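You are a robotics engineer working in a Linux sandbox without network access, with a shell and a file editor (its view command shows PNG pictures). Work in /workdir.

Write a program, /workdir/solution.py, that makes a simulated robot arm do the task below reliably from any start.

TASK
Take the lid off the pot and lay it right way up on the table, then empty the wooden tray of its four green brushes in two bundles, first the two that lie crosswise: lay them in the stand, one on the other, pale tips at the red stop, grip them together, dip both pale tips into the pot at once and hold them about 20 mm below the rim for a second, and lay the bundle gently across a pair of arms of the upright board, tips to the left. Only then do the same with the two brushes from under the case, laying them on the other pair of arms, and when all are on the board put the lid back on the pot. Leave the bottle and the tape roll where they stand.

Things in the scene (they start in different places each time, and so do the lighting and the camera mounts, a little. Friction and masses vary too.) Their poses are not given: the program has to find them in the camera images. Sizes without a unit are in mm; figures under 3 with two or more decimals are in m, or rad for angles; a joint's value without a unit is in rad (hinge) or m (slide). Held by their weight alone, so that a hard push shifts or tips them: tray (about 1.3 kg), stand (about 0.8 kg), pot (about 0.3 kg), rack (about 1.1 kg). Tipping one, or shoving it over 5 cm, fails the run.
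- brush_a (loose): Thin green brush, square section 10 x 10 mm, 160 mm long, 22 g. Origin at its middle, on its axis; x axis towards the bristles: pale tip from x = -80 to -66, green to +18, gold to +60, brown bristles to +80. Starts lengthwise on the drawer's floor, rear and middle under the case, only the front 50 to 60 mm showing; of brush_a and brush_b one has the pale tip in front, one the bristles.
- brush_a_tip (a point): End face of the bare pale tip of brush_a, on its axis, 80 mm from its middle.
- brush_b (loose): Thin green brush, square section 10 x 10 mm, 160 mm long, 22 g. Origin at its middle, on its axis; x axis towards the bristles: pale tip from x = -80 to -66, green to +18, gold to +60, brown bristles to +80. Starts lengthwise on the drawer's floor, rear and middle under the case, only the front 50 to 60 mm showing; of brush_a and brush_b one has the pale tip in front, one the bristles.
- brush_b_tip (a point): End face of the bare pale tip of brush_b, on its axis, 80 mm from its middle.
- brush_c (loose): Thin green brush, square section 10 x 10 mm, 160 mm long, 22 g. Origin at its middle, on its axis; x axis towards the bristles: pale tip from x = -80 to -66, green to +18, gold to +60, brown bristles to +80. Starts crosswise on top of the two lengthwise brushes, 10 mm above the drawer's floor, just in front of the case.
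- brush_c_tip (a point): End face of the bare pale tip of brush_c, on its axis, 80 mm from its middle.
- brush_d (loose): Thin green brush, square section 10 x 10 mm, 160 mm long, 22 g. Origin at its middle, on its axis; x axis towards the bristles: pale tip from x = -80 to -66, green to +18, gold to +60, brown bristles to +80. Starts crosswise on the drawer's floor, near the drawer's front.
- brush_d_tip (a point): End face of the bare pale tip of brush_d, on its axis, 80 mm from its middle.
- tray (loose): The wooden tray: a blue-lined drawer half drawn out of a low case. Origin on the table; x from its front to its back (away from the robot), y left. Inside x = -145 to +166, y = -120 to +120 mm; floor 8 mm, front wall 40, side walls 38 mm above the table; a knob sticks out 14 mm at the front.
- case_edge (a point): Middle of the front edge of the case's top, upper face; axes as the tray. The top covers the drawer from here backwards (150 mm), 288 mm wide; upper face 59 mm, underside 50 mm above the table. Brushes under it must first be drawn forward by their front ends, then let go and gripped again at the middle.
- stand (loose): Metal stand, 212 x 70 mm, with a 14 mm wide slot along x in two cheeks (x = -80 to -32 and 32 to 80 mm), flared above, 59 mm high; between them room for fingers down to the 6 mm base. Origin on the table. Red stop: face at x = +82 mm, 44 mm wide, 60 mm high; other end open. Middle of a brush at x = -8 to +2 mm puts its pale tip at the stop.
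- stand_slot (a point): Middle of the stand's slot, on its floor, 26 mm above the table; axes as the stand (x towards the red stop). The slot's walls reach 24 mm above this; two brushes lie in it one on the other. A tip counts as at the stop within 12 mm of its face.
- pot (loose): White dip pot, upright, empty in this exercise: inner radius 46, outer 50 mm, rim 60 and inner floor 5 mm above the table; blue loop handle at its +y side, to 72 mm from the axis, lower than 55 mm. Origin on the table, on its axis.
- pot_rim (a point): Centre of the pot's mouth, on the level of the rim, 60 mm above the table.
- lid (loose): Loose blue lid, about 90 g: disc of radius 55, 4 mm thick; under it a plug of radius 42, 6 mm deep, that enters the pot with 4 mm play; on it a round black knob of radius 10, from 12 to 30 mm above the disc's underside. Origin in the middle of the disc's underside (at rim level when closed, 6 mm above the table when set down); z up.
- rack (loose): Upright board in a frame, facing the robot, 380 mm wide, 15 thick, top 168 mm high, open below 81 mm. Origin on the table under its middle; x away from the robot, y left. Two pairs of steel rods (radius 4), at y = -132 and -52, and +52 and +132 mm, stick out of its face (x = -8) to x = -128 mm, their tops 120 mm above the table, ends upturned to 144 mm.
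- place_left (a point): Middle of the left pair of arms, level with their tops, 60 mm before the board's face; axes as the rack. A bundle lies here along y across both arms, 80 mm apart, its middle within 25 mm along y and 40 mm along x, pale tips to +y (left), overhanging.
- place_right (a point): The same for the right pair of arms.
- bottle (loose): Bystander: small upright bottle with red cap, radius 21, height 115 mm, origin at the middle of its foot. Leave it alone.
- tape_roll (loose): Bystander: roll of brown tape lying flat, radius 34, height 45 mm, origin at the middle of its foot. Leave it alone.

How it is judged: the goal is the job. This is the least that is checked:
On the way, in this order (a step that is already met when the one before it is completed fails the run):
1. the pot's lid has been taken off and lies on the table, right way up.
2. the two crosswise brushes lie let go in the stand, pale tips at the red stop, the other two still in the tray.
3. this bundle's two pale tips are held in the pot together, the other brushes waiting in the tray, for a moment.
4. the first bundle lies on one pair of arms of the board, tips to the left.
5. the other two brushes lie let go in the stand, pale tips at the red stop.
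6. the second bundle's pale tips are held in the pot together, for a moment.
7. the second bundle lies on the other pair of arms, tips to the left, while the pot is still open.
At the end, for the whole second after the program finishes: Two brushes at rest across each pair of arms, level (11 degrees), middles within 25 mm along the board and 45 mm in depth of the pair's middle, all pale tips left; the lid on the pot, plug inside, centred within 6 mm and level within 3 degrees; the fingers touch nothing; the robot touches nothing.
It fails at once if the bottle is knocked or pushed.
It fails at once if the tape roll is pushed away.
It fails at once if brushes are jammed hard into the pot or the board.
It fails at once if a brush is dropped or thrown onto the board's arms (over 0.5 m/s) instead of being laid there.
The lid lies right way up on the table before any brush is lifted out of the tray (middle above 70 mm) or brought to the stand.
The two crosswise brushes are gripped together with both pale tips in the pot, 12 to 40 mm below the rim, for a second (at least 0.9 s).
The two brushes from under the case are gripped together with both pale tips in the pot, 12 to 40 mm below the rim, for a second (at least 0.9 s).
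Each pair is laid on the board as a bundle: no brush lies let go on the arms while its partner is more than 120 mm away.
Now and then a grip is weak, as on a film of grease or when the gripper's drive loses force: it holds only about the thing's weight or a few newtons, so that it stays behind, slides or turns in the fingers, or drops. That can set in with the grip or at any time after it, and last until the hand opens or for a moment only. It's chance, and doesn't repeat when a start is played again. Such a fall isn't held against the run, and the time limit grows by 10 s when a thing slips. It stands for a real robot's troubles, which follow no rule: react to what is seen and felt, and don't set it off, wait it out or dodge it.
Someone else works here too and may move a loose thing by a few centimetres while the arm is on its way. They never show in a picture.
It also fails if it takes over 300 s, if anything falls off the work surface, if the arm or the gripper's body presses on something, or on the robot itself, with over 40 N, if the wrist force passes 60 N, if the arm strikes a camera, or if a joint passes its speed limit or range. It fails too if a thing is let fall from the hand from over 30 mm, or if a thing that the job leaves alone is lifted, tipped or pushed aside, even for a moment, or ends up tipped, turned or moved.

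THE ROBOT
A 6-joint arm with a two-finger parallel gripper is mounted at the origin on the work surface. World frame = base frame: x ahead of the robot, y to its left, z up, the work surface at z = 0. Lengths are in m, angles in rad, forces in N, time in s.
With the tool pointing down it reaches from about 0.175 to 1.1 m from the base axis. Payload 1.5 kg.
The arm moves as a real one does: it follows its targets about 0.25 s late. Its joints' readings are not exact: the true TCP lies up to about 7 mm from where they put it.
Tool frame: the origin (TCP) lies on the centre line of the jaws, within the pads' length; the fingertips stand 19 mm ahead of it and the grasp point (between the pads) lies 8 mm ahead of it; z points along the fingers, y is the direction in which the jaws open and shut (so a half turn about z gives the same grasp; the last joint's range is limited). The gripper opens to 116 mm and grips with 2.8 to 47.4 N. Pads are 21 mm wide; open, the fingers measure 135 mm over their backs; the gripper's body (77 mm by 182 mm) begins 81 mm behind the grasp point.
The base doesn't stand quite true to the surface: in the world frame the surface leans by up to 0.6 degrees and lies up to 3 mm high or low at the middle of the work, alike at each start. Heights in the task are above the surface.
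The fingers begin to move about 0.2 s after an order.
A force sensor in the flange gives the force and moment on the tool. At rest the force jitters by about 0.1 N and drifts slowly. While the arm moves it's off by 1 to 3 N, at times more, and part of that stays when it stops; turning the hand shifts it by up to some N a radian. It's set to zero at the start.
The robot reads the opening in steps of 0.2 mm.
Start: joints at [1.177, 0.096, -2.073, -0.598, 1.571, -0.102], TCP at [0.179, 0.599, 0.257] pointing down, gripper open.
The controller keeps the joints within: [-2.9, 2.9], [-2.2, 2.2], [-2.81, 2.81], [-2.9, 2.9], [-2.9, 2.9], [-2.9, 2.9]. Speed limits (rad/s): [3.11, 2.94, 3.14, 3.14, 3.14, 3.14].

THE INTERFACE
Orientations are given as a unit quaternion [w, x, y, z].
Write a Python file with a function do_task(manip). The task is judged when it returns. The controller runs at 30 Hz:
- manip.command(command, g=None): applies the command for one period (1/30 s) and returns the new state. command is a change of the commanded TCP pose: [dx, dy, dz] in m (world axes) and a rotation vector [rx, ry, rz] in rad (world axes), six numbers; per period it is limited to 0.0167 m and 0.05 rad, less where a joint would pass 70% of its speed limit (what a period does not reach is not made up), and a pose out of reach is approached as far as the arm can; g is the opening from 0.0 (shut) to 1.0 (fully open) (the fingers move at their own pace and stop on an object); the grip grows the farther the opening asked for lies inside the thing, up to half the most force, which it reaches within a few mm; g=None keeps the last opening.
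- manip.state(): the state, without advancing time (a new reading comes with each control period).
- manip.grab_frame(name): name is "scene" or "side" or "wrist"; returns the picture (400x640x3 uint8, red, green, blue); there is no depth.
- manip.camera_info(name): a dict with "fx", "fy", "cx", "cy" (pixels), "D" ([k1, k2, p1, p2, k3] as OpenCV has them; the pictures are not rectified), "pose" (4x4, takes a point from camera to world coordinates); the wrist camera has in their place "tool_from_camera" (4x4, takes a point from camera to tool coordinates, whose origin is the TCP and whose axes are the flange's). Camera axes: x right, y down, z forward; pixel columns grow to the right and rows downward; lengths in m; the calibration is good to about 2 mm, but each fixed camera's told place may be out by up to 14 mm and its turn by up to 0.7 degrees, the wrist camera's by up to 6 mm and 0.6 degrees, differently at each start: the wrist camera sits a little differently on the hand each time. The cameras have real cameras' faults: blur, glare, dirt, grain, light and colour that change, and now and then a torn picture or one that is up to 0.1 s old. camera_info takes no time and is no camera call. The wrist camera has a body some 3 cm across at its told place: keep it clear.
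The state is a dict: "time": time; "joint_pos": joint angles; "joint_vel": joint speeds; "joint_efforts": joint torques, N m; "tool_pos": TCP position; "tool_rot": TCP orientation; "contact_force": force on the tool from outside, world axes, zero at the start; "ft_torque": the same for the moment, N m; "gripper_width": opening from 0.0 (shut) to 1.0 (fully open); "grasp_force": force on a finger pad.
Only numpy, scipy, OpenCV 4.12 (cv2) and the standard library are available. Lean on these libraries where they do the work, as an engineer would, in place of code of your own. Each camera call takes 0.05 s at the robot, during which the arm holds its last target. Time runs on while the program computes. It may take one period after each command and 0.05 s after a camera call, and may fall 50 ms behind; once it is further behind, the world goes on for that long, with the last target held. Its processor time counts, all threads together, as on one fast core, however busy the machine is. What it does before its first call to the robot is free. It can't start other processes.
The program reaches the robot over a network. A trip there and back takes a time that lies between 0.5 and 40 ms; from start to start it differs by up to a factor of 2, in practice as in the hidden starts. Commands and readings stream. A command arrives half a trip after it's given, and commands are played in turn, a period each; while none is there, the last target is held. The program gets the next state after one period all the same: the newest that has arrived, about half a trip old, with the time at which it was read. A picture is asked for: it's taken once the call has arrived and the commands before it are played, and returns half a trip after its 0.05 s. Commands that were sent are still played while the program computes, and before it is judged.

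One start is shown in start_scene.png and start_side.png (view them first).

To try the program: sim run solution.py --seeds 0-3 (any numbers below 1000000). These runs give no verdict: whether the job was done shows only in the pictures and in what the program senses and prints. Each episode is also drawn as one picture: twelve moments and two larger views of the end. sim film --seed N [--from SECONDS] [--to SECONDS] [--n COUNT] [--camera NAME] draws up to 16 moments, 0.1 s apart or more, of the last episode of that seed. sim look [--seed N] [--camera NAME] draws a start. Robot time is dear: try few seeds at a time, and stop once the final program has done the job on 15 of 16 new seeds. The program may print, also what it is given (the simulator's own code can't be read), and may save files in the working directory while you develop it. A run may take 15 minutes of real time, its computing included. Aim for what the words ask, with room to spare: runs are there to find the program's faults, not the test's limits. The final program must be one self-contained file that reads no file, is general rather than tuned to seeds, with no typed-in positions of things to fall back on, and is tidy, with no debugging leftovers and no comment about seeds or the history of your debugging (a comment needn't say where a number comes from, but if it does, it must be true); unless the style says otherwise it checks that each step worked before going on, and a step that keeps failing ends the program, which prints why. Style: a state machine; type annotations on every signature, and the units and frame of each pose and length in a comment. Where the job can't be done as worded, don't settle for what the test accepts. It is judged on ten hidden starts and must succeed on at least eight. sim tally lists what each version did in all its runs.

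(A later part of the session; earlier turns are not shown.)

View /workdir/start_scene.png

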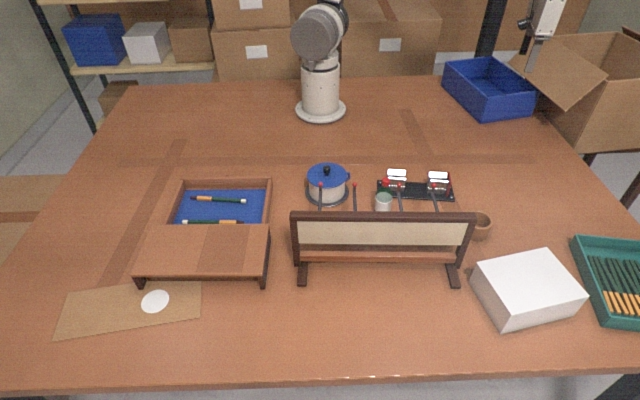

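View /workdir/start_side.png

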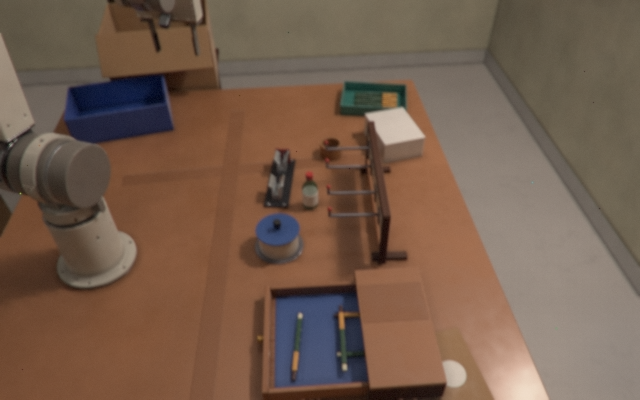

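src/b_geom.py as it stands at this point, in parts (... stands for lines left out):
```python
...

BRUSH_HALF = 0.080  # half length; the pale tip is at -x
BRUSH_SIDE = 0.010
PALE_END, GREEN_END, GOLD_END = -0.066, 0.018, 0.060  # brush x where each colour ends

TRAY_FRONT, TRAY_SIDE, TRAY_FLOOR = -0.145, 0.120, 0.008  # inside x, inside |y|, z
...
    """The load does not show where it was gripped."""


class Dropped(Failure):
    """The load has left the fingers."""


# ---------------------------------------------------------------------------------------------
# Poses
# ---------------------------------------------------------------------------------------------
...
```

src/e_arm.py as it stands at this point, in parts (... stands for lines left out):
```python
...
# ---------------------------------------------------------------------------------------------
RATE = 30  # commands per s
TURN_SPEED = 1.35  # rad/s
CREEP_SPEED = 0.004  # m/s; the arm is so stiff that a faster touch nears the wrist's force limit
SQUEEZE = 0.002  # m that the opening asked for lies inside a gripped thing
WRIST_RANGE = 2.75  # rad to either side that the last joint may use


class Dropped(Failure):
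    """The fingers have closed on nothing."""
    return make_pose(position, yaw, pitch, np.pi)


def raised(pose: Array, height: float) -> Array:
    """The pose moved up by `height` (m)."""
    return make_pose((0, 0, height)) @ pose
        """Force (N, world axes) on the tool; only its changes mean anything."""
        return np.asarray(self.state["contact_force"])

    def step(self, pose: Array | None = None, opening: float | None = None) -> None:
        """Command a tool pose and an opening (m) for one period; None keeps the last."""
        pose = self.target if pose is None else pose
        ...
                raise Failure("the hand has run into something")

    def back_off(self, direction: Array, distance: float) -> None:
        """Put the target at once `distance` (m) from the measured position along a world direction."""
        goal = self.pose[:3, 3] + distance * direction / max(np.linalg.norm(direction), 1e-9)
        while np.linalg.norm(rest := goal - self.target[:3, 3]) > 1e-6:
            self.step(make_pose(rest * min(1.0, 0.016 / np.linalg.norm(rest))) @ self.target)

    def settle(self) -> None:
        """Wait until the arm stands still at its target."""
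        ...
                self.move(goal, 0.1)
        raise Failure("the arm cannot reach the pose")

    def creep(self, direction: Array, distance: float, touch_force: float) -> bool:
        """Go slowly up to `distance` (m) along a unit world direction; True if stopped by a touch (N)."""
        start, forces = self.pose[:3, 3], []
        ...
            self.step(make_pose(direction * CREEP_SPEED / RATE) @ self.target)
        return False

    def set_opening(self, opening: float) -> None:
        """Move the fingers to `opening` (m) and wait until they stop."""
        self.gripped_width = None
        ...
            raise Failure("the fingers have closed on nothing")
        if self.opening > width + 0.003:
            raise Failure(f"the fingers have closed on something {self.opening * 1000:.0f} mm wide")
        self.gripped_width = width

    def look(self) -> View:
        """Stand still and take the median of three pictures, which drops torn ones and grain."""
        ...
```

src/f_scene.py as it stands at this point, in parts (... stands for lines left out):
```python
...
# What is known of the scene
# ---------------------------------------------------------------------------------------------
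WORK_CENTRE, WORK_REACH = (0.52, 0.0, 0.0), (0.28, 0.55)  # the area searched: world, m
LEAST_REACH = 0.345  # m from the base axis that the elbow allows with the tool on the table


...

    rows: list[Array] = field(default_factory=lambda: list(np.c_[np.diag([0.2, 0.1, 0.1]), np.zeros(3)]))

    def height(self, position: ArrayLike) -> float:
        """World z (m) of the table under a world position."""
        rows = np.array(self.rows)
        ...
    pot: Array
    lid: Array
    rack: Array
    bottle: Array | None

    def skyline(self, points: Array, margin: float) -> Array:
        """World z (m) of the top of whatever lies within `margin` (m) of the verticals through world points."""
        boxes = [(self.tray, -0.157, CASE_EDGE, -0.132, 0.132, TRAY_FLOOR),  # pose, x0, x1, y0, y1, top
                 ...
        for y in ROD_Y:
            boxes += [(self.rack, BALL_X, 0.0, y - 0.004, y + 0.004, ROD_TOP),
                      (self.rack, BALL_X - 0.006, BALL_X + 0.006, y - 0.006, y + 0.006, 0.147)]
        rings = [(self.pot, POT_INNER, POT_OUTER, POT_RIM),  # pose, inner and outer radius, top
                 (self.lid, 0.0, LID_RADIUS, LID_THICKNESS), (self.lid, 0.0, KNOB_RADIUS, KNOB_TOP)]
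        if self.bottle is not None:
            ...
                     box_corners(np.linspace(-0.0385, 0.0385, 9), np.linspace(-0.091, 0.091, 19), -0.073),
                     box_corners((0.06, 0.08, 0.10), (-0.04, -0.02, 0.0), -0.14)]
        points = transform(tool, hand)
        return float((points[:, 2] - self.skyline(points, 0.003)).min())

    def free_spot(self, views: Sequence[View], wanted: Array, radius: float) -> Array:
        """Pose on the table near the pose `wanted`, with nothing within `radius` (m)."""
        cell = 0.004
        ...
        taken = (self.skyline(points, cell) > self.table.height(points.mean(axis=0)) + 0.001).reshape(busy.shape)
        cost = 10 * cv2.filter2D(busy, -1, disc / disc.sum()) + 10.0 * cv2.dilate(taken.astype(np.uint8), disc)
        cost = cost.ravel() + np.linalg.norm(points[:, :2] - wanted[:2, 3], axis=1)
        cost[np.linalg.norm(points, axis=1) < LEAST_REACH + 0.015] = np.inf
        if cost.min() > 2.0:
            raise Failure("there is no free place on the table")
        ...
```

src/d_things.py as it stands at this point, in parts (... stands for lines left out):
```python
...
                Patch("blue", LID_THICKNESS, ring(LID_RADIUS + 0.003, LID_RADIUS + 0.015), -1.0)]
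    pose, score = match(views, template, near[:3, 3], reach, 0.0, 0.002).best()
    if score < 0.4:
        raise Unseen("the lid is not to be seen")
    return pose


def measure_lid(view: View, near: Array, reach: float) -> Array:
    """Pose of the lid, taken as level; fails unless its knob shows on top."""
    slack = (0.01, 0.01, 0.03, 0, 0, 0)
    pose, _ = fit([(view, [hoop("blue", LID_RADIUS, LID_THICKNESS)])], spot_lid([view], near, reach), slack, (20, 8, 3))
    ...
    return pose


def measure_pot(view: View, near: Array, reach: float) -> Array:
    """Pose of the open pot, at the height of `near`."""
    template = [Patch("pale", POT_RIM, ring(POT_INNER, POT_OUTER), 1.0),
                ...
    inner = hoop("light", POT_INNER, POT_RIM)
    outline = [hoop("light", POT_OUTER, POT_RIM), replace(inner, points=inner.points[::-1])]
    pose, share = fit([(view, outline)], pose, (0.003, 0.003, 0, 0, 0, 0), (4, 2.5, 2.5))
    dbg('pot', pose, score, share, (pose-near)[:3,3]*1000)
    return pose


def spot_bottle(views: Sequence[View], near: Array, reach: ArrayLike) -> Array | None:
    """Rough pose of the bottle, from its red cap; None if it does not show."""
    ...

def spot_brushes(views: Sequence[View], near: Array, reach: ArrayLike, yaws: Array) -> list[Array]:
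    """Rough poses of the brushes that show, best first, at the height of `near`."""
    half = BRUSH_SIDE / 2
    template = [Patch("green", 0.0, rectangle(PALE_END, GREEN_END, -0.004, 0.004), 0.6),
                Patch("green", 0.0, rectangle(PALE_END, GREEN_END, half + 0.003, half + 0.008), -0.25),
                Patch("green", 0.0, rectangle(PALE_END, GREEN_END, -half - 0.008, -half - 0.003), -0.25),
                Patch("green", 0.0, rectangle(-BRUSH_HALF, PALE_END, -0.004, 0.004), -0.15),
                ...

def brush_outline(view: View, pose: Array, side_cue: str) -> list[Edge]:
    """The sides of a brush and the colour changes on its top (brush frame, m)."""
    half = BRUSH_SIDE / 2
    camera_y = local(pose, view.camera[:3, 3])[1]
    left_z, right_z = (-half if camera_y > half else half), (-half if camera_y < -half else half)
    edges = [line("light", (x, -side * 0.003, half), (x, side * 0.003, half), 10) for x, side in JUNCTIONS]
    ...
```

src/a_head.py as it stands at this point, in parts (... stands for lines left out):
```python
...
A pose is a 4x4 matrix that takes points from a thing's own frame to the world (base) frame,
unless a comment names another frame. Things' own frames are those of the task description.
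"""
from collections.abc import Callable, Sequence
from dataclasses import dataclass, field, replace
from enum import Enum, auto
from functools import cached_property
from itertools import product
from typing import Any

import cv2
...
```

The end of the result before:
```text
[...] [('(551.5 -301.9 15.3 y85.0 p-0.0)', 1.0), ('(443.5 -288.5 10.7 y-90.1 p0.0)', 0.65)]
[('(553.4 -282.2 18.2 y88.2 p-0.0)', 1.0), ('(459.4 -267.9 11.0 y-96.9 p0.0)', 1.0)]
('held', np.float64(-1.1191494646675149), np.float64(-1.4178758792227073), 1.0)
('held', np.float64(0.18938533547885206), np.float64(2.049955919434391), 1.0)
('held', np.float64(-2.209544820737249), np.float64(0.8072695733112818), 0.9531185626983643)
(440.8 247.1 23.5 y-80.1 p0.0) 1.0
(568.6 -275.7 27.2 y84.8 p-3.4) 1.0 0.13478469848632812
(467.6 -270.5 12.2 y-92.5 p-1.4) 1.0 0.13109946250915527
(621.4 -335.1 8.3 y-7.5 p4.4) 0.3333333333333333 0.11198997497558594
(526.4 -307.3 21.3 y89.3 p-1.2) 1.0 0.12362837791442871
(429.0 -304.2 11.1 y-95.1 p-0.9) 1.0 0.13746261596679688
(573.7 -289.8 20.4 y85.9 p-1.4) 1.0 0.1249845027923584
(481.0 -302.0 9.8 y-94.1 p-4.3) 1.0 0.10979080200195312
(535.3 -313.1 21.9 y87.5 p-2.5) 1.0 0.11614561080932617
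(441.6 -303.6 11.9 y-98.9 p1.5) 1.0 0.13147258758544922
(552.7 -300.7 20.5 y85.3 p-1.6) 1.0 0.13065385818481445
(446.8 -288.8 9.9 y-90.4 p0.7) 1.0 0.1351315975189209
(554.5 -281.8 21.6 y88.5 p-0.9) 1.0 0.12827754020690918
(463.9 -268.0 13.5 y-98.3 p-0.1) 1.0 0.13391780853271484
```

```bash
cd /workdir && python3 - <<'EOF'
s=open('src/e_arm.py').read()
s=s.replace('''class Dropped(Failure):
    """The fingers have closed on nothing."""


''','')
s=s.replace("CREEP_SPEED = 0.004  # m/s; the arm is so stiff that a faster touch nears the wrist's force limit\n",
"FINGER_CREEP = 0.004  # m/s; the arm is so stiff that a faster touch with the fingers nears the force limit\nLOAD_CREEP = 0.006  # m/s; a load gives way in the pads\n")
s=s.replace("WRIST_RANGE =","FIRM_GRIP = 12.0  # N on a pad; a sound grip gives about twice this\nWRIST_RANGE =")
s=s.replace('''def raised(''','''def raised(''')
a=s.index("    def creep(");b=s.index("    def set_opening(")
s=s[:a]+'''    def creep_down(self, height: float, speed: float, touch_force: float) -> bool:
        """Sink at `speed` (m/s) to world z = `height` (m); True if a touch of `touch_force` (N) stops it."""
        forces = []
        for _ in range(int((self.pose[2, 3] - height + 0.003) / speed * RATE)):
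            if self.pose[2, 3] < height + 0.0005:
                break
            forces.append(self.force[2])
            if forces[-1] - np.median(forces[:6]) > touch_force:
                self.back_off(UP, 0.0)
                return True
            self.step(raised(self.target, -speed / RATE))
        return False

'''+s[b:]
s=s.replace('''        goal = self.pose[:3, 3] + distance * direction / max(np.linalg.norm(direction), 1e-9)
        while np.linalg.norm(rest := goal - self.target[:3, 3]) > 1e-6:
            self.step(make_pose(rest * min(1.0, 0.016 / np.linalg.norm(rest))) @ self.target)
''','''        direction = direction / max(np.linalg.norm(direction), 1e-9)
        shift = direction * (distance + (self.pose[:3, 3] - self.target[:3, 3]) @ direction)
        periods = int(np.linalg.norm(shift) / 0.016) + 1
        for _ in range(periods):
            self.step(make_pose(shift / periods) @ self.target)
''').replace('"""Put the target at once `distance` (m) from the measured position along a world direction."""','"""Shift the target at once along a world direction, to `distance` (m) beyond the measured position."""')
s=s.replace('''        self.gripped_width = width
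''','''        if not self.grip_is_firm:
            raise Failure(f"the grip is only {self.state['grasp_force']:.1f} N")
        self.gripped_width = width
''').replace('''    def step(self''','''    @property
    def grip_is_firm(self) -> bool:
        """Whether the pads press as they should."""
        return self.state["grasp_force"] > FIRM_GRIP

    def step(self''')
s=s.replace("WRIST_RANGE = 2.75  # rad to either side that the last joint may use\n","WRIST_RANGE = 2.75  # rad to either side that the last joint may use\nUP = np.array([0.0, 0.0, 1.0])\n")
open('src/e_arm.py','w').write(s)

s=open('src/f_scene.py').read()
s=s.replace("    bottle: Array | None\n","    bottle: Array | None\n    brushes: list[Array] = field(default_factory=list)  # those beside the one to be gripped\n")
s=s.replace("LEAST_REACH = 0.345","LEAST_REACH = 0.335").replace("LEAST_REACH + 0.015","LEAST_REACH + 0.025")
s=s.replace('''        rings = [(self.pot''','''        half = BRUSH_SIDE / 2
        boxes += [(pose, -BRUSH_HALF, BRUSH_HALF, -half, half, half) for pose in self.brushes]
        rings = [(self.pot''')
s=s.replace("self.skyline(points, 0.003)","self.skyline(points, 0.002)")
s=s.replace('''    def free_spot(''','''    def carrying_height(self, start: Array, goal: Array) -> float:
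        """World z (m) of the TCP at which hand and load clear everything between two tool poses."""
        tops = self.skyline(np.linspace(start[:3, 3], goal[:3, 3], 30), 0.125)
        return max(tops.max(), 0.075 if self.bottle is not None else BOTTLE_TOP) + 0.060

    def is_under_case(self, brush: Array) -> bool:
        """Whether a brush at this pose reaches under the case's top."""
        x, y, z = local(self.tray, transform(brush, [(-BRUSH_HALF, 0, 0), (BRUSH_HALF, 0, 0)])).T
        return bool(((x > CASE_EDGE - 0.002) & (x < 0.170) & (np.abs(y) < TRAY_SIDE) & (z < CASE_UNDER)).any())

    def free_spot(''')
open('src/f_scene.py','w').write(s)

s=open('src/d_things.py').read()
s=s.replace('''    dbg('pot', pose, score, share, (pose-near)[:3,3]*1000)
''','''    dbg('pot', pose, score, share, (pose-near)[:3,3]*1000)
    if score < 0.3 or share < 0.35:
        raise Unseen("the pot's rim does not fit")
''')
s=s.replace('''"""Pose of the lid, taken as level; fails unless its knob shows on top."""''','''"""Pose of the lid, taken as level."""''')
s=s.replace('''def measure_pot(''','''def spot_knob(view: View, lid: Array) -> Array:
    """Pose of a level lid that would have its knob where the knob of the lid near `lid` shows."""
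    template = [Patch("blue", KNOB_TOP - 0.006, circle(KNOB_RADIUS), -1.0),
                Patch("blue", KNOB_TOP - 0.006, ring(KNOB_RADIUS + 0.003, KNOB_RADIUS + 0.009), 1.0)]
    pose, score = match([view], template, lid[:3, 3], 0.018, 0.0, 0.001).best()
    if score < 0.2:
        raise Unseen("the lid's knob does not show")
    return pose


def measure_pot(''')
open('src/d_things.py','w').write(s)
EOF
cat > src/g_job.py <<'EOF'
# ---------------------------------------------------------------------------------------------
# The job
# ---------------------------------------------------------------------------------------------
SURVEY = (tool_pose((0.33, 0.33, 0.36), 1.3), tool_pose((0.53, 0.18, 0.38), 0.0),
          tool_pose((0.53, -0.22, 0.38), 0.0))  # tool poses whose pictures cover the work area
OVERVIEW_HEIGHT = 0.20  # world z (m) of the TCP for a picture of one whole thing
HOVER = 0.055  # m above a grasp or a resting place from which the last picture is taken
BRUSH_OPENING, KNOB_OPENING, LOOK_OPENING = 0.026, 0.050, 0.090  # m
BRUSH_DEPTH = 0.002  # m that the fingertips pass a single brush's axis
BUNDLE_DEPTH = 0.016  # the same for the upper brush of a bundle
OFF_MIDDLE = 0.016  # m from its middle within which a brush must be held for the stand and the arms
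TIP_GAP = 0.003  # m left between the pale tips and the red stop
DIP_TILT = np.radians(40)
DIP_DEPTH = 0.021  # m from the rim to the point between the two tips
MOST_FAILURES = 6  # of one step with one bundle

Result = TypeVar("Result")


class Step(Enum):
    """The states of the job."""

    SURVEY = auto()
    LID_OFF = auto()
    FIND_BRUSH = auto()
    DRAW_BRUSH = auto()
    PICK_BRUSH = auto()
    STOW = auto()
    CHECK_STAND = auto()
    GRIP_BUNDLE = auto()
    DIP = auto()
    HANG = auto()
    CHECK_RACK = auto()
    LID_ON = auto()
    RECOVER = auto()
    PUT_DOWN = auto()
    SEARCH_BRUSH = auto()
    SEARCH_LID = auto()
    DONE = auto()


@dataclass
class Load:
    """What the hand holds."""

    pose: Array  # tool frame; of a bundle, its upper brush
    brushes: int  # 0 for the lid
    has_slid: bool = False

    def corners(self) -> Array:
        """Corners of a convex body round the load (tool frame, m)."""
        return transform(self.pose, BRUSH_BODY if self.brushes else hoop("", LID_RADIUS + 0.002, 0.0).points)


def brush_grasp(brush: Array, along: float, depth: float, flipped: bool = False) -> Array:
    """Tool pose at brush x = `along` (m) with the fingertips `depth` (m) past the axis.

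    The camera is on the side of the pale tip, or of the bristles if `flipped`.
    """
    return brush @ tool_pose((along, 0, FINGERTIP - depth), 0.0 if flipped else np.pi)


def overview(pose: Array, yaw: float, height: float = OVERVIEW_HEIGHT, aside: float = 0.0) -> Array:
    """Tool pose at world z = `height` (m) that shows `pose` ahead of the fingers, or `aside` (m) of there."""
    return tool_pose(np.r_[pose[:2, 3], height], yaw) @ make_pose((-0.045, 0.020 + aside, 0))


class Job:
    """The state machine: each step's method does it, checks it and returns the next step."""

    def __init__(self, manip: Any) -> None:
        self.arm = Arm(manip)
        self.scene: Scene
        self.survey_views: list[View] = []
        self.load: Load | None = None
        self.brush = np.eye(4)  # pose of the brush to be gripped next, or of its front end
        self.stacked = 0  # brushes that lie in the stand
        self.bundles_done = 0
        self.dipped = False  # the present bundle
        self.strays = 0  # brushes that have been dropped or put aside
        self.stray_place = make_pose(WORK_CENTRE)  # pose near which the last of them should lie
        self.failed: tuple[Step, Failure] = (Step.SURVEY, Failure())  # what RECOVER has to mend

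    def run(self) -> None:
        """Go through the steps; one that keeps failing ends the job."""
        failures: Counter[tuple[Step, int]] = Counter()
        step = Step.SURVEY
        while step is not Step.DONE:
            self.say(step.name)
            try:
                step = getattr(self, step.name.lower())()
            except Failure as failure:
                self.say(f"{step.name} failed: {failure}")
                failures[step, self.bundles_done] += 1
                if failures[step, self.bundles_done] >= MOST_FAILURES:
                    self.say(f"giving up: {step.name} has failed {MOST_FAILURES} times, the last time as {failure}")
                    return
                if step is not Step.RECOVER:
                    self.failed = step, failure
                step = Step.RECOVER
        self.say("the job is done")

    def say(self, text: str) -> None:
        """Print with the robot's time."""
        print(f"{self.arm.state['time']:6.1f} s  {text}")

    # ----- motions and looks that the steps share -----

    def rise(self, height: float) -> None:
        """Go straight up to world z = `height` (m) if the TCP is lower."""
        if self.arm.target[2, 3] < height - 0.001:
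            self.arm.move(raised(self.arm.target, height - self.arm.target[2, 3]), 0.3)

    def travel(self, goal: Array, opening: float | None = None) -> None:
        """Take the tool to `goal` over the top of everything, setting the opening (m) on the way."""
        height = self.scene.carrying_height(self.arm.target, goal)
        self.rise(height)
        self.arm.move(raised(goal, max(height - goal[2, 3], 0.0)), opening=opening)
        if goal[2, 3] < height - 0.001:
            self.arm.move(goal, 0.3)

    def examine(self, measure: Callable[[View], Result]) -> Result:
        """Look and measure; where glare or shade is in the way, try again from nearby."""
        start = self.arm.target
        for shift in ((-0.030, 0.025, -0.035), (-0.015, -0.030, -0.050)):  # tool frame, m
            try:
                return measure(self.arm.look())
            except Unseen as failure:
                self.say(f"looking again: {failure}")
                self.arm.move(start @ make_pose(shift), 0.15)
        return measure(self.arm.look())

    def line_up(self, aim: Callable[[View], Array]) -> Array:
        """Hover over the tool pose that `aim` makes of a view, until two looks agree; returns that pose."""
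        hover = self.arm.target
        for _ in range(4):
            goal = self.examine(aim)
            before, hover = hover, raised(goal, HOVER)
            self.arm.move(hover, 0.15)
            if gap(hover, before) < 0.007 and abs(wrap(yaw_of(hover) - yaw_of(before))) < 0.07:
                return goal
        raise Failure("the thing does not stay where it is seen")

    def take(self, grasp: Array, thing: Array, brushes: int, careful: float = 0.002) -> None:
        """Go down to the tool pose `grasp`, feeling for the last `careful` (m), and grip the thing at its pose."""
        self.arm.move(raised(grasp, careful), 0.12, force_limit=10.0)
        self.arm.settle()
        if self.arm.creep_down(grasp[2, 3], FINGER_CREEP, 4.0):
            self.arm.back_off(UP, 0.003)
            self.arm.settle()
        self.arm.grip(BRUSH_SIDE if brushes else 2 * KNOB_RADIUS)
        self.load = Load(np.linalg.inv(raised(grasp, self.arm.pose[2, 3] - grasp[2, 3])) @ thing, brushes)
        dbg('take', (self.arm.pose[:3,3]-grasp[:3,3])*1000, 'w',self.arm.opening, 'F',self.arm.state['grasp_force'], 'room', self.scene.headroom(grasp,0.026)*1000)

    def holding_at(self, place: Array) -> Array:
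        """Tool pose that puts the load at pose `place`."""
        return place @ np.linalg.inv(self.load.pose)

    def lower_onto(self, goal: Array, leeway: float) -> float:
        """Lower the load until it touches within `leeway` (m) of the tool pose `goal`; returns how far above."""
        self.arm.move(raised(goal, leeway), 0.07, force_limit=7.0)
        self.arm.settle()
        if not self.arm.creep_down(goal[2, 3] - leeway - 0.001, LOAD_CREEP, 1.8):
            raise Slipped("the load meets nothing where it should rest")
        dbg('touch', (self.arm.pose[:3,3]-goal[:3,3])*1000)
        return self.arm.pose[2, 3] - goal[2, 3]

    def let_go(self) -> None:
        """Open the fingers just clear of the load."""
        self.load = None
        self.arm.set_opening(self.arm.opening + 0.012)

    def check_load(self, view: View) -> View:
        """Measure the load in the fingers; returns the view with the load hidden."""
        load = self.load
        if load.brushes:
            pose = measure_held_brush(view, load.pose)
            if abs(pose[0, 3]) > OFF_MIDDLE:
                raise Slipped("the brush is held too far from its middle")
        else:
            pose = load.pose.copy()
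            pose[:3, 3] = local(view.tool, measure_lid(view, view.tool @ load.pose, 0.012)[:3, 3])
            dbg('load', (pose[:3,3]-load.pose[:3,3])*1000)
        load.has_slid |= bool(np.linalg.norm(pose[:3, 3] - load.pose[:3, 3]) > 0.005)
        load.pose = pose
        return replace(view, hidden=(transform(view.tool, load.corners()),))

    def sideways(self) -> float:
        """Yaw (rad) of the tool that keeps its wide body parallel to the board, camera to the left."""
        return yaw_of(self.scene.rack) + np.pi / 2

    def in_slot(self, layer: int) -> Array:
        """Pose of a brush in the stand with its tip at the stop; layer 0 is the lower one."""
        position = STOP_FACE - TIP_GAP - BRUSH_HALF, 0, SLOT_FLOOR + (layer + 0.5) * BRUSH_SIDE
        return self.scene.stand @ make_pose(position, np.pi)

    def on_arms(self, bundle: int) -> Array:
        """Pose of the upper brush of a bundle on its pair of arms."""
        return self.scene.rack @ make_pose((*PLACES[bundle], ROD_TOP + 1.5 * BRUSH_SIDE), -np.pi / 2)

    # ----- finding everything -----

    def survey(self) -> Step:
        """Look over the table, calibrate the camera's mount on the fingers and find everything."""
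        views = []
        for pose, opening in zip(SURVEY, (FULL_OPENING, 0.0, FULL_OPENING)):
            self.arm.move(pose, opening=opening)
            views.append(self.arm.look())
        self.arm.mount = calibrate_mount(views)
        views = self.survey_views = [replace(view, mount=self.arm.mount) for view in views]
        centre = make_pose(WORK_CENTRE)
        lid = spot_lid(views, raised(centre, POT_RIM), WORK_REACH)
        self.scene = Scene(Table(), lid=lid, pot=raised(lid, -POT_RIM),
                           tray=spot_tray(views, centre, WORK_REACH, yaw_range(0, 40, 5)),
                           stand=spot_stand(views, centre, WORK_REACH, yaw_range(0, 180, 10), 0.004),
                           rack=spot_rack(views, centre @ make_pose((-BALL_X, 0, 0)), WORK_REACH, yaw_range(0, 30, 2)),
                           bottle=spot_bottle(views, centre, WORK_REACH))
        dbg('scene', self.scene.tray, self.scene.stand, self.scene.pot, self.scene.rack, self.scene.bottle)
        return Step.LID_OFF

    # ----- the lid -----

    def take_lid(self) -> None:
        """Grip the lid by its knob and lift it."""
        scene, yaw = self.scene, self.sideways()
        grasp_height = 0.013 + FINGERTIP  # lid frame, m

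        def aim(view: View) -> Array:
            scene.lid = measure_lid(view, scene.lid, 0.06)
            knob = spot_knob(view, scene.lid)
            dbg('lid', scene.lid, 'knob', (knob-scene.lid)[:2,3]*1000)
            tilted = gap(knob, scene.lid) > 0.004
            return tool_pose(transform(knob if tilted else scene.lid, (0, 0, grasp_height)), yaw)

        self.travel(tool_pose(transform(scene.lid, (0, 0, grasp_height + HOVER)), yaw), KNOB_OPENING)
        grasp = self.line_up(aim)
        if not scene.table.measured:
            scene.table.learn(scene.lid, POT_RIM)
            scene.pot = raised(scene.lid, -POT_RIM)
        self.take(grasp, make_pose(scene.lid[:3, 3], yaw), 0)
        self.arm.move(raised(self.arm.target, 0.025), 0.1)

    def lay_lid(self) -> None:
        """Lay the lid that is in the hand on a free part of the table, and see that it lies there."""
        scene = self.scene
        scene.lid = scene.pot
        spot = scene.free_spot(self.survey_views, scene.pot, LID_RADIUS + 0.05)
        place = make_pose(transform(spot, (0, 0, LID_PLUG)), yaw_of(self.arm.target))
        self.travel(raised(self.holding_at(place), 0.03))
        self.examine(self.check_load)
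        self.lower_onto(self.holding_at(place), 0.006)
        self.let_go()
        scene.lid = place
        self.arm.move(raised(self.arm.target, HOVER), 0.3)
        scene.lid = self.examine(lambda view: measure_lid(view, place, 0.03))
        dbg('lid', scene.lid, place)
        if abs(scene.lid[2, 3] - place[2, 3]) > 0.007:
            raise Failure("the lid does not lie flat on the table")
        scene.table.learn(scene.lid, LID_PLUG)

    def lid_off(self) -> Step:
        """Take the lid off the pot and lay it on the table."""
        if self.load is None:
            self.take_lid()
        self.lay_lid()
        return Step.FIND_BRUSH

    def lid_on(self) -> Step:
        """Put the lid back on the pot."""
        scene, yaw = self.scene, self.sideways()

        def find_pot(view: View) -> Array:
            return measure_pot(self.check_load(view), scene.pot, 0.06)

        if self.load is None:
            self.take_lid()
        for _ in range(3):
            self.travel(tool_pose(np.r_[scene.pot[:2, 3], 0.17], yaw) @ make_pose((-0.085, 0, 0)))
            before, scene.pot = scene.pot, self.examine(find_pot)
            if gap(before, scene.pot) < 0.012:
                break
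        place = make_pose(transform(scene.pot, (0, 0, POT_RIM)), yaw)
        self.arm.move(raised(self.holding_at(place), 0.025), 0.2)
        self.arm.settle()
        if self.lower_onto(self.holding_at(place), 0.008) > 0.6 * LID_PLUG:
            raise Failure("the lid's plug stands on the rim")
        self.let_go()
        scene.lid = place
        self.arm.move(raised(self.arm.target, HOVER), 0.3)
        scene.lid = self.examine(lambda view: measure_lid(view, place, 0.03))
        dbg('lid', scene.lid, place)
        if gap(scene.lid, place) > 0.006 or abs(scene.lid[2, 3] - place[2, 3]) > 0.004:
            raise Failure("the lid does not sit on the pot")
        self.rise(OVERVIEW_HEIGHT)
        self.arm.settle()
        return Step.DONE

    # ----- from the tray to the stand -----

    def find_brush(self) -> Step:
        """Look into the drawer and choose the next brush."""
        if self.strays:
            return Step.SEARCH_BRUSH
        scene = self.scene
        on_floor = TRAY_FLOOR + BRUSH_SIDE / 2
        drawer = make_pose(((TRAY_FRONT + CASE_EDGE) / 2, 0, on_floor))

        def choose(view: View) -> Step:
            scene.tray = measure_tray(view, scene.table.under(scene.tray))
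            rough = spot_brushes([view], raised(scene.tray @ drawer, 0.003), (0.10, 0.12), yaw_range(0, 180, 4))
            fits = [fit_brush([view], pose, level_slack(0.008)) for pose in rough]
            free = [pose for pose, likeness in fits if likeness > BRUSH_LIKENESS and not scene.is_under_case(pose)]
            dbg('tray', scene.tray, *[a for pair in fits for a in pair])
            if free:
                *scene.brushes, self.brush = sorted(free, key=lambda pose: pose[2, 3])
                for pose in free:
                    layer = np.clip(round((pose[2, 3] - scene.tray[2, 3] - on_floor) / BRUSH_SIDE), 0, 1)
                    scene.table.learn(pose, on_floor + layer * BRUSH_SIDE)
                return Step.PICK_BRUSH
            end = spot_front_end(view, scene.tray @ drawer, (0.075, 0.10), yaw_range(yaw_of(scene.tray), 14, 2))
            if end is None or self.bundles_done == 0:
                raise Unseen("no brush to take is seen in the drawer")
            self.brush = end
            return Step.DRAW_BRUSH

        self.travel(overview(scene.tray @ drawer, yaw_of(scene.tray), 0.22), LOOK_OPENING)
        return self.examine(choose)

    def draw_brush(self) -> Step:
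        """Draw a brush by its front end out from under the case, and let it go."""
        scene = self.scene

        def grasp() -> Array:
            return brush_grasp(self.brush, 0.022, BRUSH_DEPTH, flipped=True)

        def aim(view: View) -> Array:
            end = spot_front_end(view, self.brush, 0.012, yaw_range(yaw_of(self.brush), 4, 1))
            if end is None:
                raise Unseen("the brush's front end is not where it was")
            self.brush = end
            dbg('end', end, local(scene.tray,end[:3,3])*1000)
            return grasp()

        self.travel(raised(grasp(), HOVER), BRUSH_OPENING)
        self.take(self.line_up(aim), self.brush, 1)
        _, y, z = local(scene.tray, self.brush[:3, 3])
        drawn = scene.tray @ make_pose(((TRAY_FRONT + CASE_EDGE) / 2 - BRUSH_HALF, y, z + 0.001))
        self.arm.move(raised(self.arm.target, 0.001))
        self.arm.move(self.holding_at(drawn), 0.1, force_limit=8.0)
        self.arm.settle()
        self.let_go()
        return Step.FIND_BRUSH

    def plan_grasp(self, brush: Array) -> tuple[float, bool, float] | None:
        """Where along the brush (m), which way round and how open (m) the hand has room to grip it."""
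        def turning(flipped: bool) -> float:
            here, there = (wrist_turn(brush_grasp(pose, 0, 0, flipped)) for pose in (brush, self.in_slot(0)))
            return abs(here - wrist_turn(self.arm.target)) + abs(there - here) + 0.8 * flipped

        for along, flipped, opening in product(sorted(np.arange(-0.065, 0.051, 0.005), key=abs),
                                               sorted((False, True), key=turning), (BRUSH_OPENING, 0.017)):
            grasp = brush_grasp(brush, along, BRUSH_DEPTH, flipped)
            if (abs(wrist_turn(grasp)) < WRIST_RANGE - 0.1 and np.linalg.norm(grasp[:3, 3]) > LEAST_REACH
                    and self.scene.headroom(grasp, opening) > -0.003):
                return float(along), flipped, opening
        return None

    def pick_brush(self) -> Step:
        """Grip the chosen brush, at its middle if there is room, and lift it."""
        plan = self.plan_grasp(self.brush)
        if plan is None:
            raise Failure("there is no room to grip the brush")
        along, flipped, opening = plan

        def aim(view: View) -> Array:
            self.brush = measure_brush(view, self.brush, 0.0)
            dbg('brush', self.brush, plan)
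            return brush_grasp(self.brush, along, BRUSH_DEPTH, flipped)

        self.travel(raised(brush_grasp(self.brush, along, BRUSH_DEPTH, flipped), HOVER), opening)
        self.take(self.line_up(aim), self.brush, 1, careful=0.012 if self.strays else 0.002)
        self.strays = max(self.strays - 1, 0)
        self.scene.brushes = []
        self.arm.move(raised(self.arm.target, HOVER), 0.12, force_limit=8.0)
        return Step.STOW if abs(along) < OFF_MIDDLE - 0.004 else Step.PUT_DOWN

    def stow(self) -> Step:
        """Lay the load in the stand, pale tips at the stop."""
        scene = self.scene
        layer = self.stacked + self.load.brushes - 1

        def aim(view: View) -> Array:
            scene.stand = measure_stand(self.check_load(view), scene.table.under(scene.stand), 0.0)
            dbg('stand', scene.stand)
            return self.holding_at(self.in_slot(layer))

        self.travel(raised(self.holding_at(self.in_slot(layer)), HOVER))
        self.lower_onto(self.line_up(aim), 0.005)
        self.let_go()
        self.stacked = layer + 1
        return Step.CHECK_STAND

    def check_stand(self) -> Step:
        """See how the upper brush lies in the stand; its height tells how many there are."""
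        scene = self.scene

        def upper_brush(view: View) -> Array | None:
            scene.stand = measure_stand(view, scene.stand, 0.004)
            between = raised(self.in_slot(0), BRUSH_SIDE / 2)
            yaws = np.r_[yaw_range(yaw_of(between), 4, 2), yaw_range(yaw_of(scene.stand), 4, 2)]
            for rough in [self.in_slot(max(self.stacked - 1, 0))] + spot_brushes([view], between, 0.06, yaws):
                pose, likeness = fit_brush([view], rough, level_slack(0.008))
                dbg('stand', scene.stand, 'brush', local(scene.stand, pose[:3,3])*1000, likeness)
                if likeness > BRUSH_LIKENESS and abs(local(scene.stand, pose[:3, 3])[1]) < 0.008:
                    return pose
            if self.stacked:
                raise Unseen("no brush is seen in the stand")
            return None

        yaw = yaw_of(scene.stand) + np.pi * (np.cos(yaw_of(self.arm.target) - yaw_of(scene.stand)) < -0.5)
        self.travel(overview(scene.stand, yaw), LOOK_OPENING)
        brush = self.examine(upper_brush)
        scene.table.learn(scene.stand, 0.0)
        if brush is None:
            return Step.FIND_BRUSH
        tip_x, _, z = local(scene.stand, transform(brush, (-BRUSH_HALF, 0, 0)))
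        layer = (z - SLOT_FLOOR) / BRUSH_SIDE - 0.5
        count = self.stacked if self.stacked and abs(layer + 1 - self.stacked) < 0.7 else max(round(layer), 0) + 1
        if count > 2 or abs(tip_x - STOP_FACE + TIP_GAP) > 0.007:
            self.say("the upper brush lies wrongly in the stand")
            self.brush, self.stacked = brush, min(count, max(self.stacked, 1)) - 1
            return Step.PICK_BRUSH
        self.strays = max(self.strays - (count - self.stacked), 0)
        self.stacked = count
        self.brush = brush
        return Step.GRIP_BUNDLE if count == 2 else Step.FIND_BRUSH

    # ----- from the stand through the pot to the board -----

    def grip_bundle(self) -> Step:
        """Grip both brushes in the stand and lift them out."""
        scene = self.scene
        upper_x = local(scene.stand, self.brush[:3, 3])[0]

        def upper() -> Array:
            return scene.stand @ make_pose((upper_x, 0, SLOT_FLOOR + 1.5 * BRUSH_SIDE), np.pi)

        def grasp() -> Array:
            grasps = [brush_grasp(upper(), along, BUNDLE_DEPTH) for along in (0.0, 0.006, -0.006, 0.010, -0.010)]
            return max(grasps, key=lambda pose: min(scene.headroom(pose, BRUSH_OPENING), 0.008))

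        def aim(view: View) -> Array:
            scene.stand = measure_stand(view, scene.stand, 0.0)
            dbg('stand', scene.stand)
            return grasp()

        def see_both_lifted(view: View) -> None:
            left = brush_likeness(self.check_load(view), self.in_slot(0)[None])[0]
            dbg('left', left)
            if left > BRUSH_LIKENESS:
                self.load.brushes, self.stacked = 1, 1

        self.travel(raised(grasp(), HOVER), BRUSH_OPENING)
        self.take(self.line_up(aim), upper(), 2, careful=0.0)
        self.stacked = 0
        self.arm.move(raised(self.arm.target, HOVER), 0.1, force_limit=8.0)
        self.arm.move(overview(scene.stand, yaw_of(self.arm.target), aside=0.03), 0.2)
        self.examine(see_both_lifted)
        if self.load.brushes < 2 or self.load.has_slid or not self.arm.grip_is_firm:
            self.say("the bundle is not held well and goes back into the stand")
            return Step.STOW
        return Step.DIP

    def dip(self) -> Step:
        """Hold both pale tips in the pot."""
        scene, yaw = self.scene, self.sideways()

        def dipping() -> Array:
            tips = make_pose(scene.pot[:3, 3], yaw) @ make_pose((0.014, 0, POT_RIM - DIP_DEPTH), np.pi, -DIP_TILT)
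            return self.holding_at(tips @ make_pose((BRUSH_HALF, 0, BRUSH_SIDE / 2)))

        def find_pot(view: View) -> Array:
            return measure_pot(self.check_load(view), scene.pot, 0.06)

        self.travel(overview(scene.pot, yaw, 0.18, aside=0.03))
        scene.pot = self.examine(find_pot)
        if self.load.has_slid or not self.arm.grip_is_firm:
            self.say("the bundle is not held well and goes back into the stand")
            return Step.STOW
        self.arm.move(raised(dipping(), 0.045), 0.2)
        scene.pot = find_pot(self.arm.look())
        self.arm.move(raised(dipping(), 0.045), 0.1)
        self.arm.move(dipping(), 0.08, force_limit=5.0)
        self.arm.settle()
        self.arm.wait(0.8)
        view = self.arm.look()
        self.check_load(view)
        depths = POT_RIM - local(scene.pot, transform(view.tool @ self.load.pose,
                                                      [(-BRUSH_HALF, 0, 0), (-BRUSH_HALF, 0, -BRUSH_SIDE)]))[:, 2]
        self.say(f"the tips are {depths[0] * 1000:.0f} and {depths[1] * 1000:.0f} mm below the rim")
        self.dipped = bool(depths.min() > 0.014 and depths.max() < 0.036)
        self.arm.move(raised(self.arm.target, 0.05), 0.12)
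        self.arm.move(tool_pose(np.r_[self.arm.target[:2, 3], OVERVIEW_HEIGHT], yaw), 0.2)
        if not self.dipped:
            raise Failure("the tips were not at the right depth")
        return Step.HANG

    def hang(self) -> Step:
        """Lay the bundle across its pair of arms."""
        scene = self.scene

        def aim(view: View) -> Array:
            scene.rack = measure_rack(self.check_load(view), scene.table.under(scene.rack))
            dbg('rack', scene.rack, scene.table.height(scene.rack[:3,3]))
            return self.holding_at(self.on_arms(self.bundles_done))

        self.travel(raised(self.holding_at(self.on_arms(self.bundles_done)), HOVER))
        self.lower_onto(self.line_up(aim), 0.006)
        self.let_go()
        self.arm.move(raised(self.arm.target, 0.03), 0.1)
        return Step.CHECK_RACK

    def check_rack(self) -> Step:
        """See that the bundle lies on its arms."""
        place = self.on_arms(self.bundles_done)

        def see_bundle(view: View) -> None:
            rough = spot_brushes([view], place, 0.04, yaw_range(yaw_of(place), 16, 4))
            fits = [fit_brush([view], pose, level_slack(0.008)) for pose in rough]
            offsets = [local(place, pose[:3, 3]) for pose, likeness in fits if likeness > BRUSH_LIKENESS]
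            offsets = [offset for offset in offsets if (np.abs(offset) < (0.022, 0.040, 0.016)).all()]
            dbg('hung', *[o*1000 for o in offsets])
            if not offsets or (len(offsets) == 1 and offsets[0][2] < -0.7 * BRUSH_SIDE):
                raise Unseen("two brushes are not seen on the arms")

        self.travel(overview(place, yaw_of(self.arm.target), 0.28), LOOK_OPENING)
        self.examine(see_bundle)
        self.bundles_done += 1
        self.dipped = False
        return Step.LID_ON if self.bundles_done == 2 else Step.FIND_BRUSH

    # ----- when something has gone wrong -----

    def recover(self) -> Step:
        """Get the hand clear and decide where to take up the job again."""
        step, failure = self.failed
        arm, load = self.arm, self.load
        if step is Step.SURVEY:
            return step
        if load is not None and (arm.gripped_width is None or step is Step.DRAW_BRUSH):
            self.load = None
            if load.brushes and step is not Step.DRAW_BRUSH:
                self.strays += load.brushes
                self.stray_place = arm.pose
            elif not load.brushes:
                self.scene.lid = self.scene.table.under(arm.pose, LID_PLUG)
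        if self.load is None:
            arm.set_opening(max(arm.opening + 0.006, 0.020) if arm.opening < 0.04 else arm.opening)
        self.rise(arm.target[2, 3] + HOVER if arm.target[2, 3] < OVERVIEW_HEIGHT else 0.0)
        arm.move(tool_pose(arm.target[:3, 3], yaw_of(arm.target)))
        if step in (Step.LID_OFF, Step.LID_ON, Step.SEARCH_LID):
            return Step.SEARCH_LID if self.load is None else Step.LID_ON if self.bundles_done else Step.LID_OFF
        if self.load is not None:
            if isinstance(failure, Slipped):
                return Step.PUT_DOWN
            return {Step.PICK_BRUSH: Step.PUT_DOWN, Step.GRIP_BUNDLE: Step.STOW}.get(step, step)
        if step is Step.FIND_BRUSH:
            self.strays, self.stray_place = 1, self.scene.tray
        elif step is Step.SEARCH_BRUSH:
            self.strays = 0
        elif step is Step.CHECK_RACK:
            self.strays, self.stray_place = 2, self.on_arms(self.bundles_done)
        elif step is Step.CHECK_STAND:
            self.strays, self.stray_place, self.stacked = self.strays + self.stacked, self.scene.stand, 0
        near_stand = self.strays and gap(self.stray_place, self.scene.stand) < 0.12
        return Step.CHECK_STAND if near_stand or step is Step.GRIP_BUNDLE else Step.FIND_BRUSH

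    def put_down(self) -> Step:
        """Lay brushes that are held askew on the table, which levels them, to grip them afresh."""
        scene, load = self.scene, self.load
        self.rise(OVERVIEW_HEIGHT + 0.05)
        spot = scene.free_spot(self.survey_views, self.arm.target, BRUSH_HALF + 0.03)
        yaw = yaw_of(self.arm.target @ load.pose)
        goal = self.holding_at(make_pose(transform(spot, (0, 0, (load.brushes - 0.5) * BRUSH_SIDE)), yaw))
        if abs(wrist_turn(goal)) > WRIST_RANGE:
            goal = tool_pose(goal[:3, 3], 0.0)
        self.arm.move(raised(goal, self.arm.target[2, 3] - goal[2, 3]))
        self.arm.move(raised(goal, 0.12), 0.2)
        self.arm.settle()
        try:
            self.arm.move(raised(goal, 0.006), 0.04, force_limit=14.0)
            self.arm.settle()
            self.arm.creep_down(goal[2, 3], FINGER_CREEP, 4.0)
        except Dropped:
            raise
        except Failure as failure:
            self.say(f"letting go early: {failure}")
        self.let_go()
        self.strays, self.stray_place = self.strays + load.brushes, spot
        return Step.SEARCH_BRUSH

    def search_brush(self) -> Step:
        """Find a stray brush, first near where it was lost."""
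        scene = self.scene

        def look() -> View:
            settled = [transform(self.on_arms(bundle), 1.2 * BRUSH_BODY) for bundle in range(self.bundles_done)]
            settled += [transform(self.in_slot(layer), BRUSH_BODY) for layer in range(self.stacked)]
            return replace(self.arm.look(), hidden=tuple(settled))

        def inspect(rough: Array) -> list[Array]:
            yaw = yaw_of(rough) + np.pi * (abs(wrist_turn(rough)) > np.pi / 2)
            self.travel(overview(rough, yaw, 0.24, aside=-0.01), LOOK_OPENING)
            views = [look()]
            self.arm.move(self.arm.target @ make_pose((0, 0.07, 0)), 0.2)
            views.append(look())
            table, found = scene.table.height(rough[:3, 3]), []
            for height in (0.010, 0.060, 0.125):
                for start in spot_brushes(views[:1], scene.table.under(rough, height), 0.08, yaw_range(0, 180, 4)):
                    pose, likeness = measure_fallen_brush(views, fit_brush(views[:1], start, level_slack(0.02))[0], table)
                    dbg('stray', start, pose, likeness)
                    if likeness > BRUSH_LIKENESS and all(np.abs(pose - other).max() > 0.006 and
                                                         np.linalg.norm((pose - other)[:3, 3]) > 0.006 for other in found):
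                        found.append(pose)
                if found:
                    break
            return found

        for pose in (overview(self.stray_place, 0.0, 0.32), *sorted(SURVEY, key=lambda pose: gap(pose, self.stray_place))):
            self.travel(pose, FULL_OPENING)
            view = look()
            seen = spot_brushes([view], scene.table.under(view.camera @ make_pose((0, 0, 0.45)), 0.025), 0.3, yaw_range(0, 180, 4))
            seen = [rough for rough in seen if not scene.is_under_case(rough) and gap(rough, np.eye(4)) < 0.85]
            for rough in sorted(seen, key=lambda rough: gap(rough, self.stray_place))[:3]:
                found = sorted(inspect(rough), key=lambda brush: -brush[2, 3])
                for brush in found:
                    scene.brushes = [other for other in found if other is not brush]
                    if not scene.is_under_case(brush) and self.plan_grasp(brush) is not None:
                        self.brush = brush
                        return Step.PICK_BRUSH
        raise Failure("no stray brush is seen that could be gripped")

    def search_lid(self) -> Step:
        """Find the lid, first near where it was lost."""
        scene = self.scene
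        for pose in (overview(scene.lid, self.sideways(), 0.32), *SURVEY):
            self.travel(pose, FULL_OPENING)
            view = self.arm.look()
            try:
                scene.lid = measure_lid(view, scene.table.under(view.camera @ make_pose((0, 0, 0.45)), 0.03), 0.3)
            except Unseen:
                continue
            return Step.LID_ON if self.bundles_done else Step.LID_OFF
        raise Failure("the lid is not to be seen")


def do_task(manip: Any) -> None:
    """Entry point."""
    Job(manip).run()
EOF
python3 - <<'EOF'
s=open('/workdir/src/a_head.py').read().replace("from typing import Any","from typing import Any, TypeVar").replace("from collections.abc","from collections import Counter\nfrom collections.abc");open('/workdir/src/a_head.py','w').write(s)
s=open('/workdir/src/b_geom.py').read()
s=s.replace("PALE_END, GREEN_END,","BRUSH_BODY = np.array(list(product((-0.083, 0.083), (-0.007, 0.007), (-0.015, 0.005))))  # holds a bundle\nPALE_END, GREEN_END,");open('/workdir/src/b_geom.py','w').write(s)
s=open('/workdir/src/f_scene.py').read()
s=s.replace('''    def height(self''','''    @property
    def measured(self) -> bool:
        """Whether anything has been measured yet; the first three rows only say it is about level."""
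        return len(self.rows) > 3

    def height(self''');open('/workdir/src/f_scene.py','w').write(s)
EOF
sh dev/build.sh; time sim run dev/run.py --seeds 1
```

```text
seed 1: ran (211.45 s, 3.27 s of it while the program computed)
  peaks (forces smoothed over 0.04 s; joint_speed as a share of its limit): {'wrist_N': 9.37, 'joint_speed': 0.58}
  printed:
    /workdir/data/r_219900402.pkl
       0.0 s  SURVEY
              v2 scene (552.0 -276.0 0.0 y5.0 p-0.0) (444.0 252.0 0.0 y100.0 p-0.0) (420.0 0.0 0.0 y0.0 p-0.0) (716.7 101.9 0.0 y4.0 p-0.0) (606.0 360.0 0.0 y0.0 p-0.0)
       6.5 s  LID_OFF
              v3 lid (421.2 -2.4 54.0 y0.0 p-0.0) knob [ 0. -1.]
              v3 take [ 0.2  0.4 -0.6] w 0.01938 F 23.7 room 9
              v4 load [-0.3 -0.2 -0.8]
              v4 touch [ 0.4  0.6 -0.5]
              v5 lid (306.0 190.2 -1.7 y0.0 p-0.0) (306.0 190.0 0.0 y94.0 p-0.0)
      20.5 s  FIND_BRUSH
              v6 tray (553.4 -274.8 -4.1 y5.4 p-0.0) (553.0 -281.1 19.5 y93.5 p-0.0) 1 (451.5 -296.5 9.7 y-81.5 p0.0) 1
      23.5 s  PICK_BRUSH
              v7 brush (552.7 -281.9 19.5 y93.1 p-0.0) (-2.7755575615628914e-17, False, 0.026)
              v7 take [0.149 0.323 0.077] w 0.009688 F 23.7 room 13.6
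      29.4 s  PICK_BRUSH failed: the thing has slipped out of the fingers
      29.4 s  RECOVER
      30.4 s  FIND_BRUSH
      30.4 s  SEARCH_BRUSH
              v10 stray (552.1 -281.8 6.7 y92.0 p-0.0) (552.4 -281.9 19.6 y93.1 p0.0) 1
      37.2 s  PICK_BRUSH
              v11 brush (552.6 -281.9 19.6 y92.8 p0.0) (-2.7755575615628914e-17, False, 0.026)
              v11 take [-0.6  0.9 -0.6] w 0.009688 F 23.67 room 13.6
      45.0 s  STOW
              v12 held -1.495 -1.163 1
              v12 stand (441.9 249.3 -7.6 y99.7 p-0.0)
              v12 touch [-0.4  0.2  0.8]
      53.1 s  CHECK_STAND
              v13 stand (441.6 249.3 -6.2 y99.7 p-0.0) brush [-0.2  1.1 30.9] 1
      55.1 s  FIND_BRUSH
              v14 tray (553.0 -274.7 -3.2 y5.4 p-0.0) (451.7 -296.4 10.1 y-81.4 p0.0) 1
      57.8 s  PICK_BRUSH
              v15 brush (450.7 -297.5 10.1 y-81.2 p0.0) (-2.7755575615628914e-17, False, 0.026)
              v15 take [ 0.2  0.4 -0.6] w 0.009688 F 23.7 room 3.304
      64.1 s  STOW
              v16 held 0.5453 -0.8943 1
              v16 stand (441.9 248.8 -6.8 y99.7 p-0.0)
              v16 touch [0.3 0.5 0.5]
      70.5 s  CHECK_STAND
              v17 stand (441.7 249.1 -5.9 y99.7 p-0.0) brush [-0.1  0.1 40.1] 1
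      72.6 s  GRIP_BUNDLE
              v18 stand (442.0 248.9 -5.9 y99.8 p-0.0)
              v18 take [-0.6  0.6 -0.4] w 0.009878 F 23.7 room 19
              v19 held 0.9004 -1.597 1
              v19 left 0
      79.5 s  DIP
              v20 held 0.07117 -2.378 1
              v20 pot (420.8 -1.2 -6.0 y0.0 p-0.0) 1.31 0.927 [-0.3  1.2  0. ]
              v21 held 0.4153 -2.509 1
              v21 pot (421.9 -3.4 -6.0 y0.0 p-0.0) 1.163 0.7769 [ 1.1 -2.1  0. ]
              v22 held 0.03656 -2.719 1
      86.1 s  the tips are 16 and 24 mm below the rim
      87.5 s  HANG
              v23 held -0.4512 -1.737 1
              v23 rack (717.4 100.9 -7.1 y4.1 p-0.0) -0.003763
              v23 touch [0.5 0.5 1.3]
      93.9 s  CHECK_RACK
              v24 hung [-1.   0.5  1. ]
      95.6 s  FIND_BRUSH
              v25 tray (553.0 -274.7 -3.0 y5.5 p-0.0)
      98.1 s  DRAW_BRUSH
              v26 end (528.2 -242.0 10.0 y5.5 p-0.0) [-21.5  35.   13. ]
              v26 take [-0.4  0.7 -0.7] w 0.009688 F 23.67 room 3
     105.2 s  FIND_BRUSH
              v27 tray (553.1 -274.9 -3.0 y5.3 p-0.0) (497.2 -243.0 9.4 y4.4 p-0.0) 1
     107.3 s  PICK_BRUSH
              v28 brush (496.9 -244.8 9.4 y4.8 p-0.0) (-2.7755575615628914e-17, True, 0.026)
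              v28 take [ 0.2  0.4 -0.6] w 0.009688 F 23.7 room 2.376
     112.8 s  STOW
              v29 held -0.496 2.222 1
              v29 stand (443.1 248.6 -6.4 y99.4 p-0.0)
              v29 touch [-0.5  0.1 -0.3]
     120.1 s  CHECK_STAND
              v30 stand (442.8 246.8 -8.1 y99.5 p-0.0) brush [-0.3 -0.4 33.4] 1
     122.0 s  FIND_BRUSH
              v31 tray (553.3 -274.8 -3.1 y5.4 p-0.0)
     124.9 s  DRAW_BRUSH
              v32 end (538.5 -326.0 9.9 y7.4 p-0.0) [-19.5 -49.6  13. ]
              v32 take [ 0.2  0.4 -0.6] w 0.009688 F 23.64 room 3
     132.1 s  FIND_BRUSH
              v33 tray (553.2 -274.9 -3.1 y5.3 p-0.0) (502.5 -327.4 8.7 y-173.7 p0.0) 1
     134.2 s  PICK_BRUSH
              v34 brush (502.8 -328.7 8.7 y-175.4 p0.0) (-2.7755575615628914e-17, False, 0.026)
              v34 take [ 0.261  0.248 -0.323] w 0.009878 F 24.57 room 1.749
     139.2 s  PICK_BRUSH failed: the hand has run into something
     139.2 s  RECOVER
     139.7 s  PUT_DOWN
     148.3 s  SEARCH_BRUSH
              v37 stray (530.8 -527.6 7.9 y-176.0 p0.0) (530.9 -528.1 1.5 y-175.1 p-2.7) 1
     153.9 s  PICK_BRUSH
              v38 brush (530.0 -529.0 1.5 y-175.9 p-2.7) (-2.7755575615628914e-17, False, 0.026)
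              v38 take [ 0.261  0.217 -0.2  ] w 0.009688 F 24.7 room 1.051
     161.8 s  STOW
              v39 held -0.21 1.202 1
              v39 stand (441.9 249.1 -6.9 y99.7 p-0.0)
              v39 touch [0.1 0.4 2.1]
     169.3 s  CHECK_STAND
              v40 stand (441.7 249.2 -6.5 y99.7 p-0.0) brush [ 0.2  0.8 41.1] 1
     171.2 s  GRIP_BUNDLE
              v41 stand (441.9 249.1 -6.5 y99.7 p-0.0)
              v41 take [-0.3  0.5 -0.3] w 0.009878 F 23.7 room 19
              v42 held 0.8668 -1.155 1
              v42 left 0
     177.8 s  DIP
              v43 held 0.08856 -2.016 1
              v43 pot (420.8 -1.2 -6.0 y0.0 p-0.0) 1.314 0.9197 [-1.1  2.1  0. ]
              v44 held 0.4352 -2.323 1
              v44 pot (421.9 -3.4 -6.0 y0.0 p-0.0) 1.163 0.7846 [ 1.1 -2.1  0. ]
              v45 held 0.06064 -2.566 1
     184.3 s  the tips are 16 and 24 mm below the rim
     185.7 s  HANG
              v46 held -0.5767 -1.062 1
              v46 rack (719.3 101.4 -4.6 y3.8 p-0.0) -0.004578
              v46 touch [ 0.5  0.5 -0.5]
     192.0 s  CHECK_RACK
              v47 hung [-1.1  0.7 -0.1]
     193.8 s  LID_ON
              v48 lid (306.1 190.3 -1.7 y0.0 p-0.0) knob [ 1. -1.]
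              v48 take [ 0.2  0.4 -0.6] w 0.01938 F 23.7 room 9
              v49 load [-0.  -0.2 -1.3]
              v49 pot (421.7 -0.5 -6.0 y0.0 p-0.0) 1.261 0.878 [-0.2  2.8  0. ]
              v49 touch [0.5 0.3 0.8]
              v50 lid (421.8 -0.4 53.9 y0.0 p-0.0) (421.7 -0.5 54.0 y93.8 p-0.0)
     210.1 s  the job is done
seed 1 drawn, picture: /workdir/pics/film_12_1.png
1 run

real	4m44.460s
user	0m0.036s
sys	0m0.023s
```

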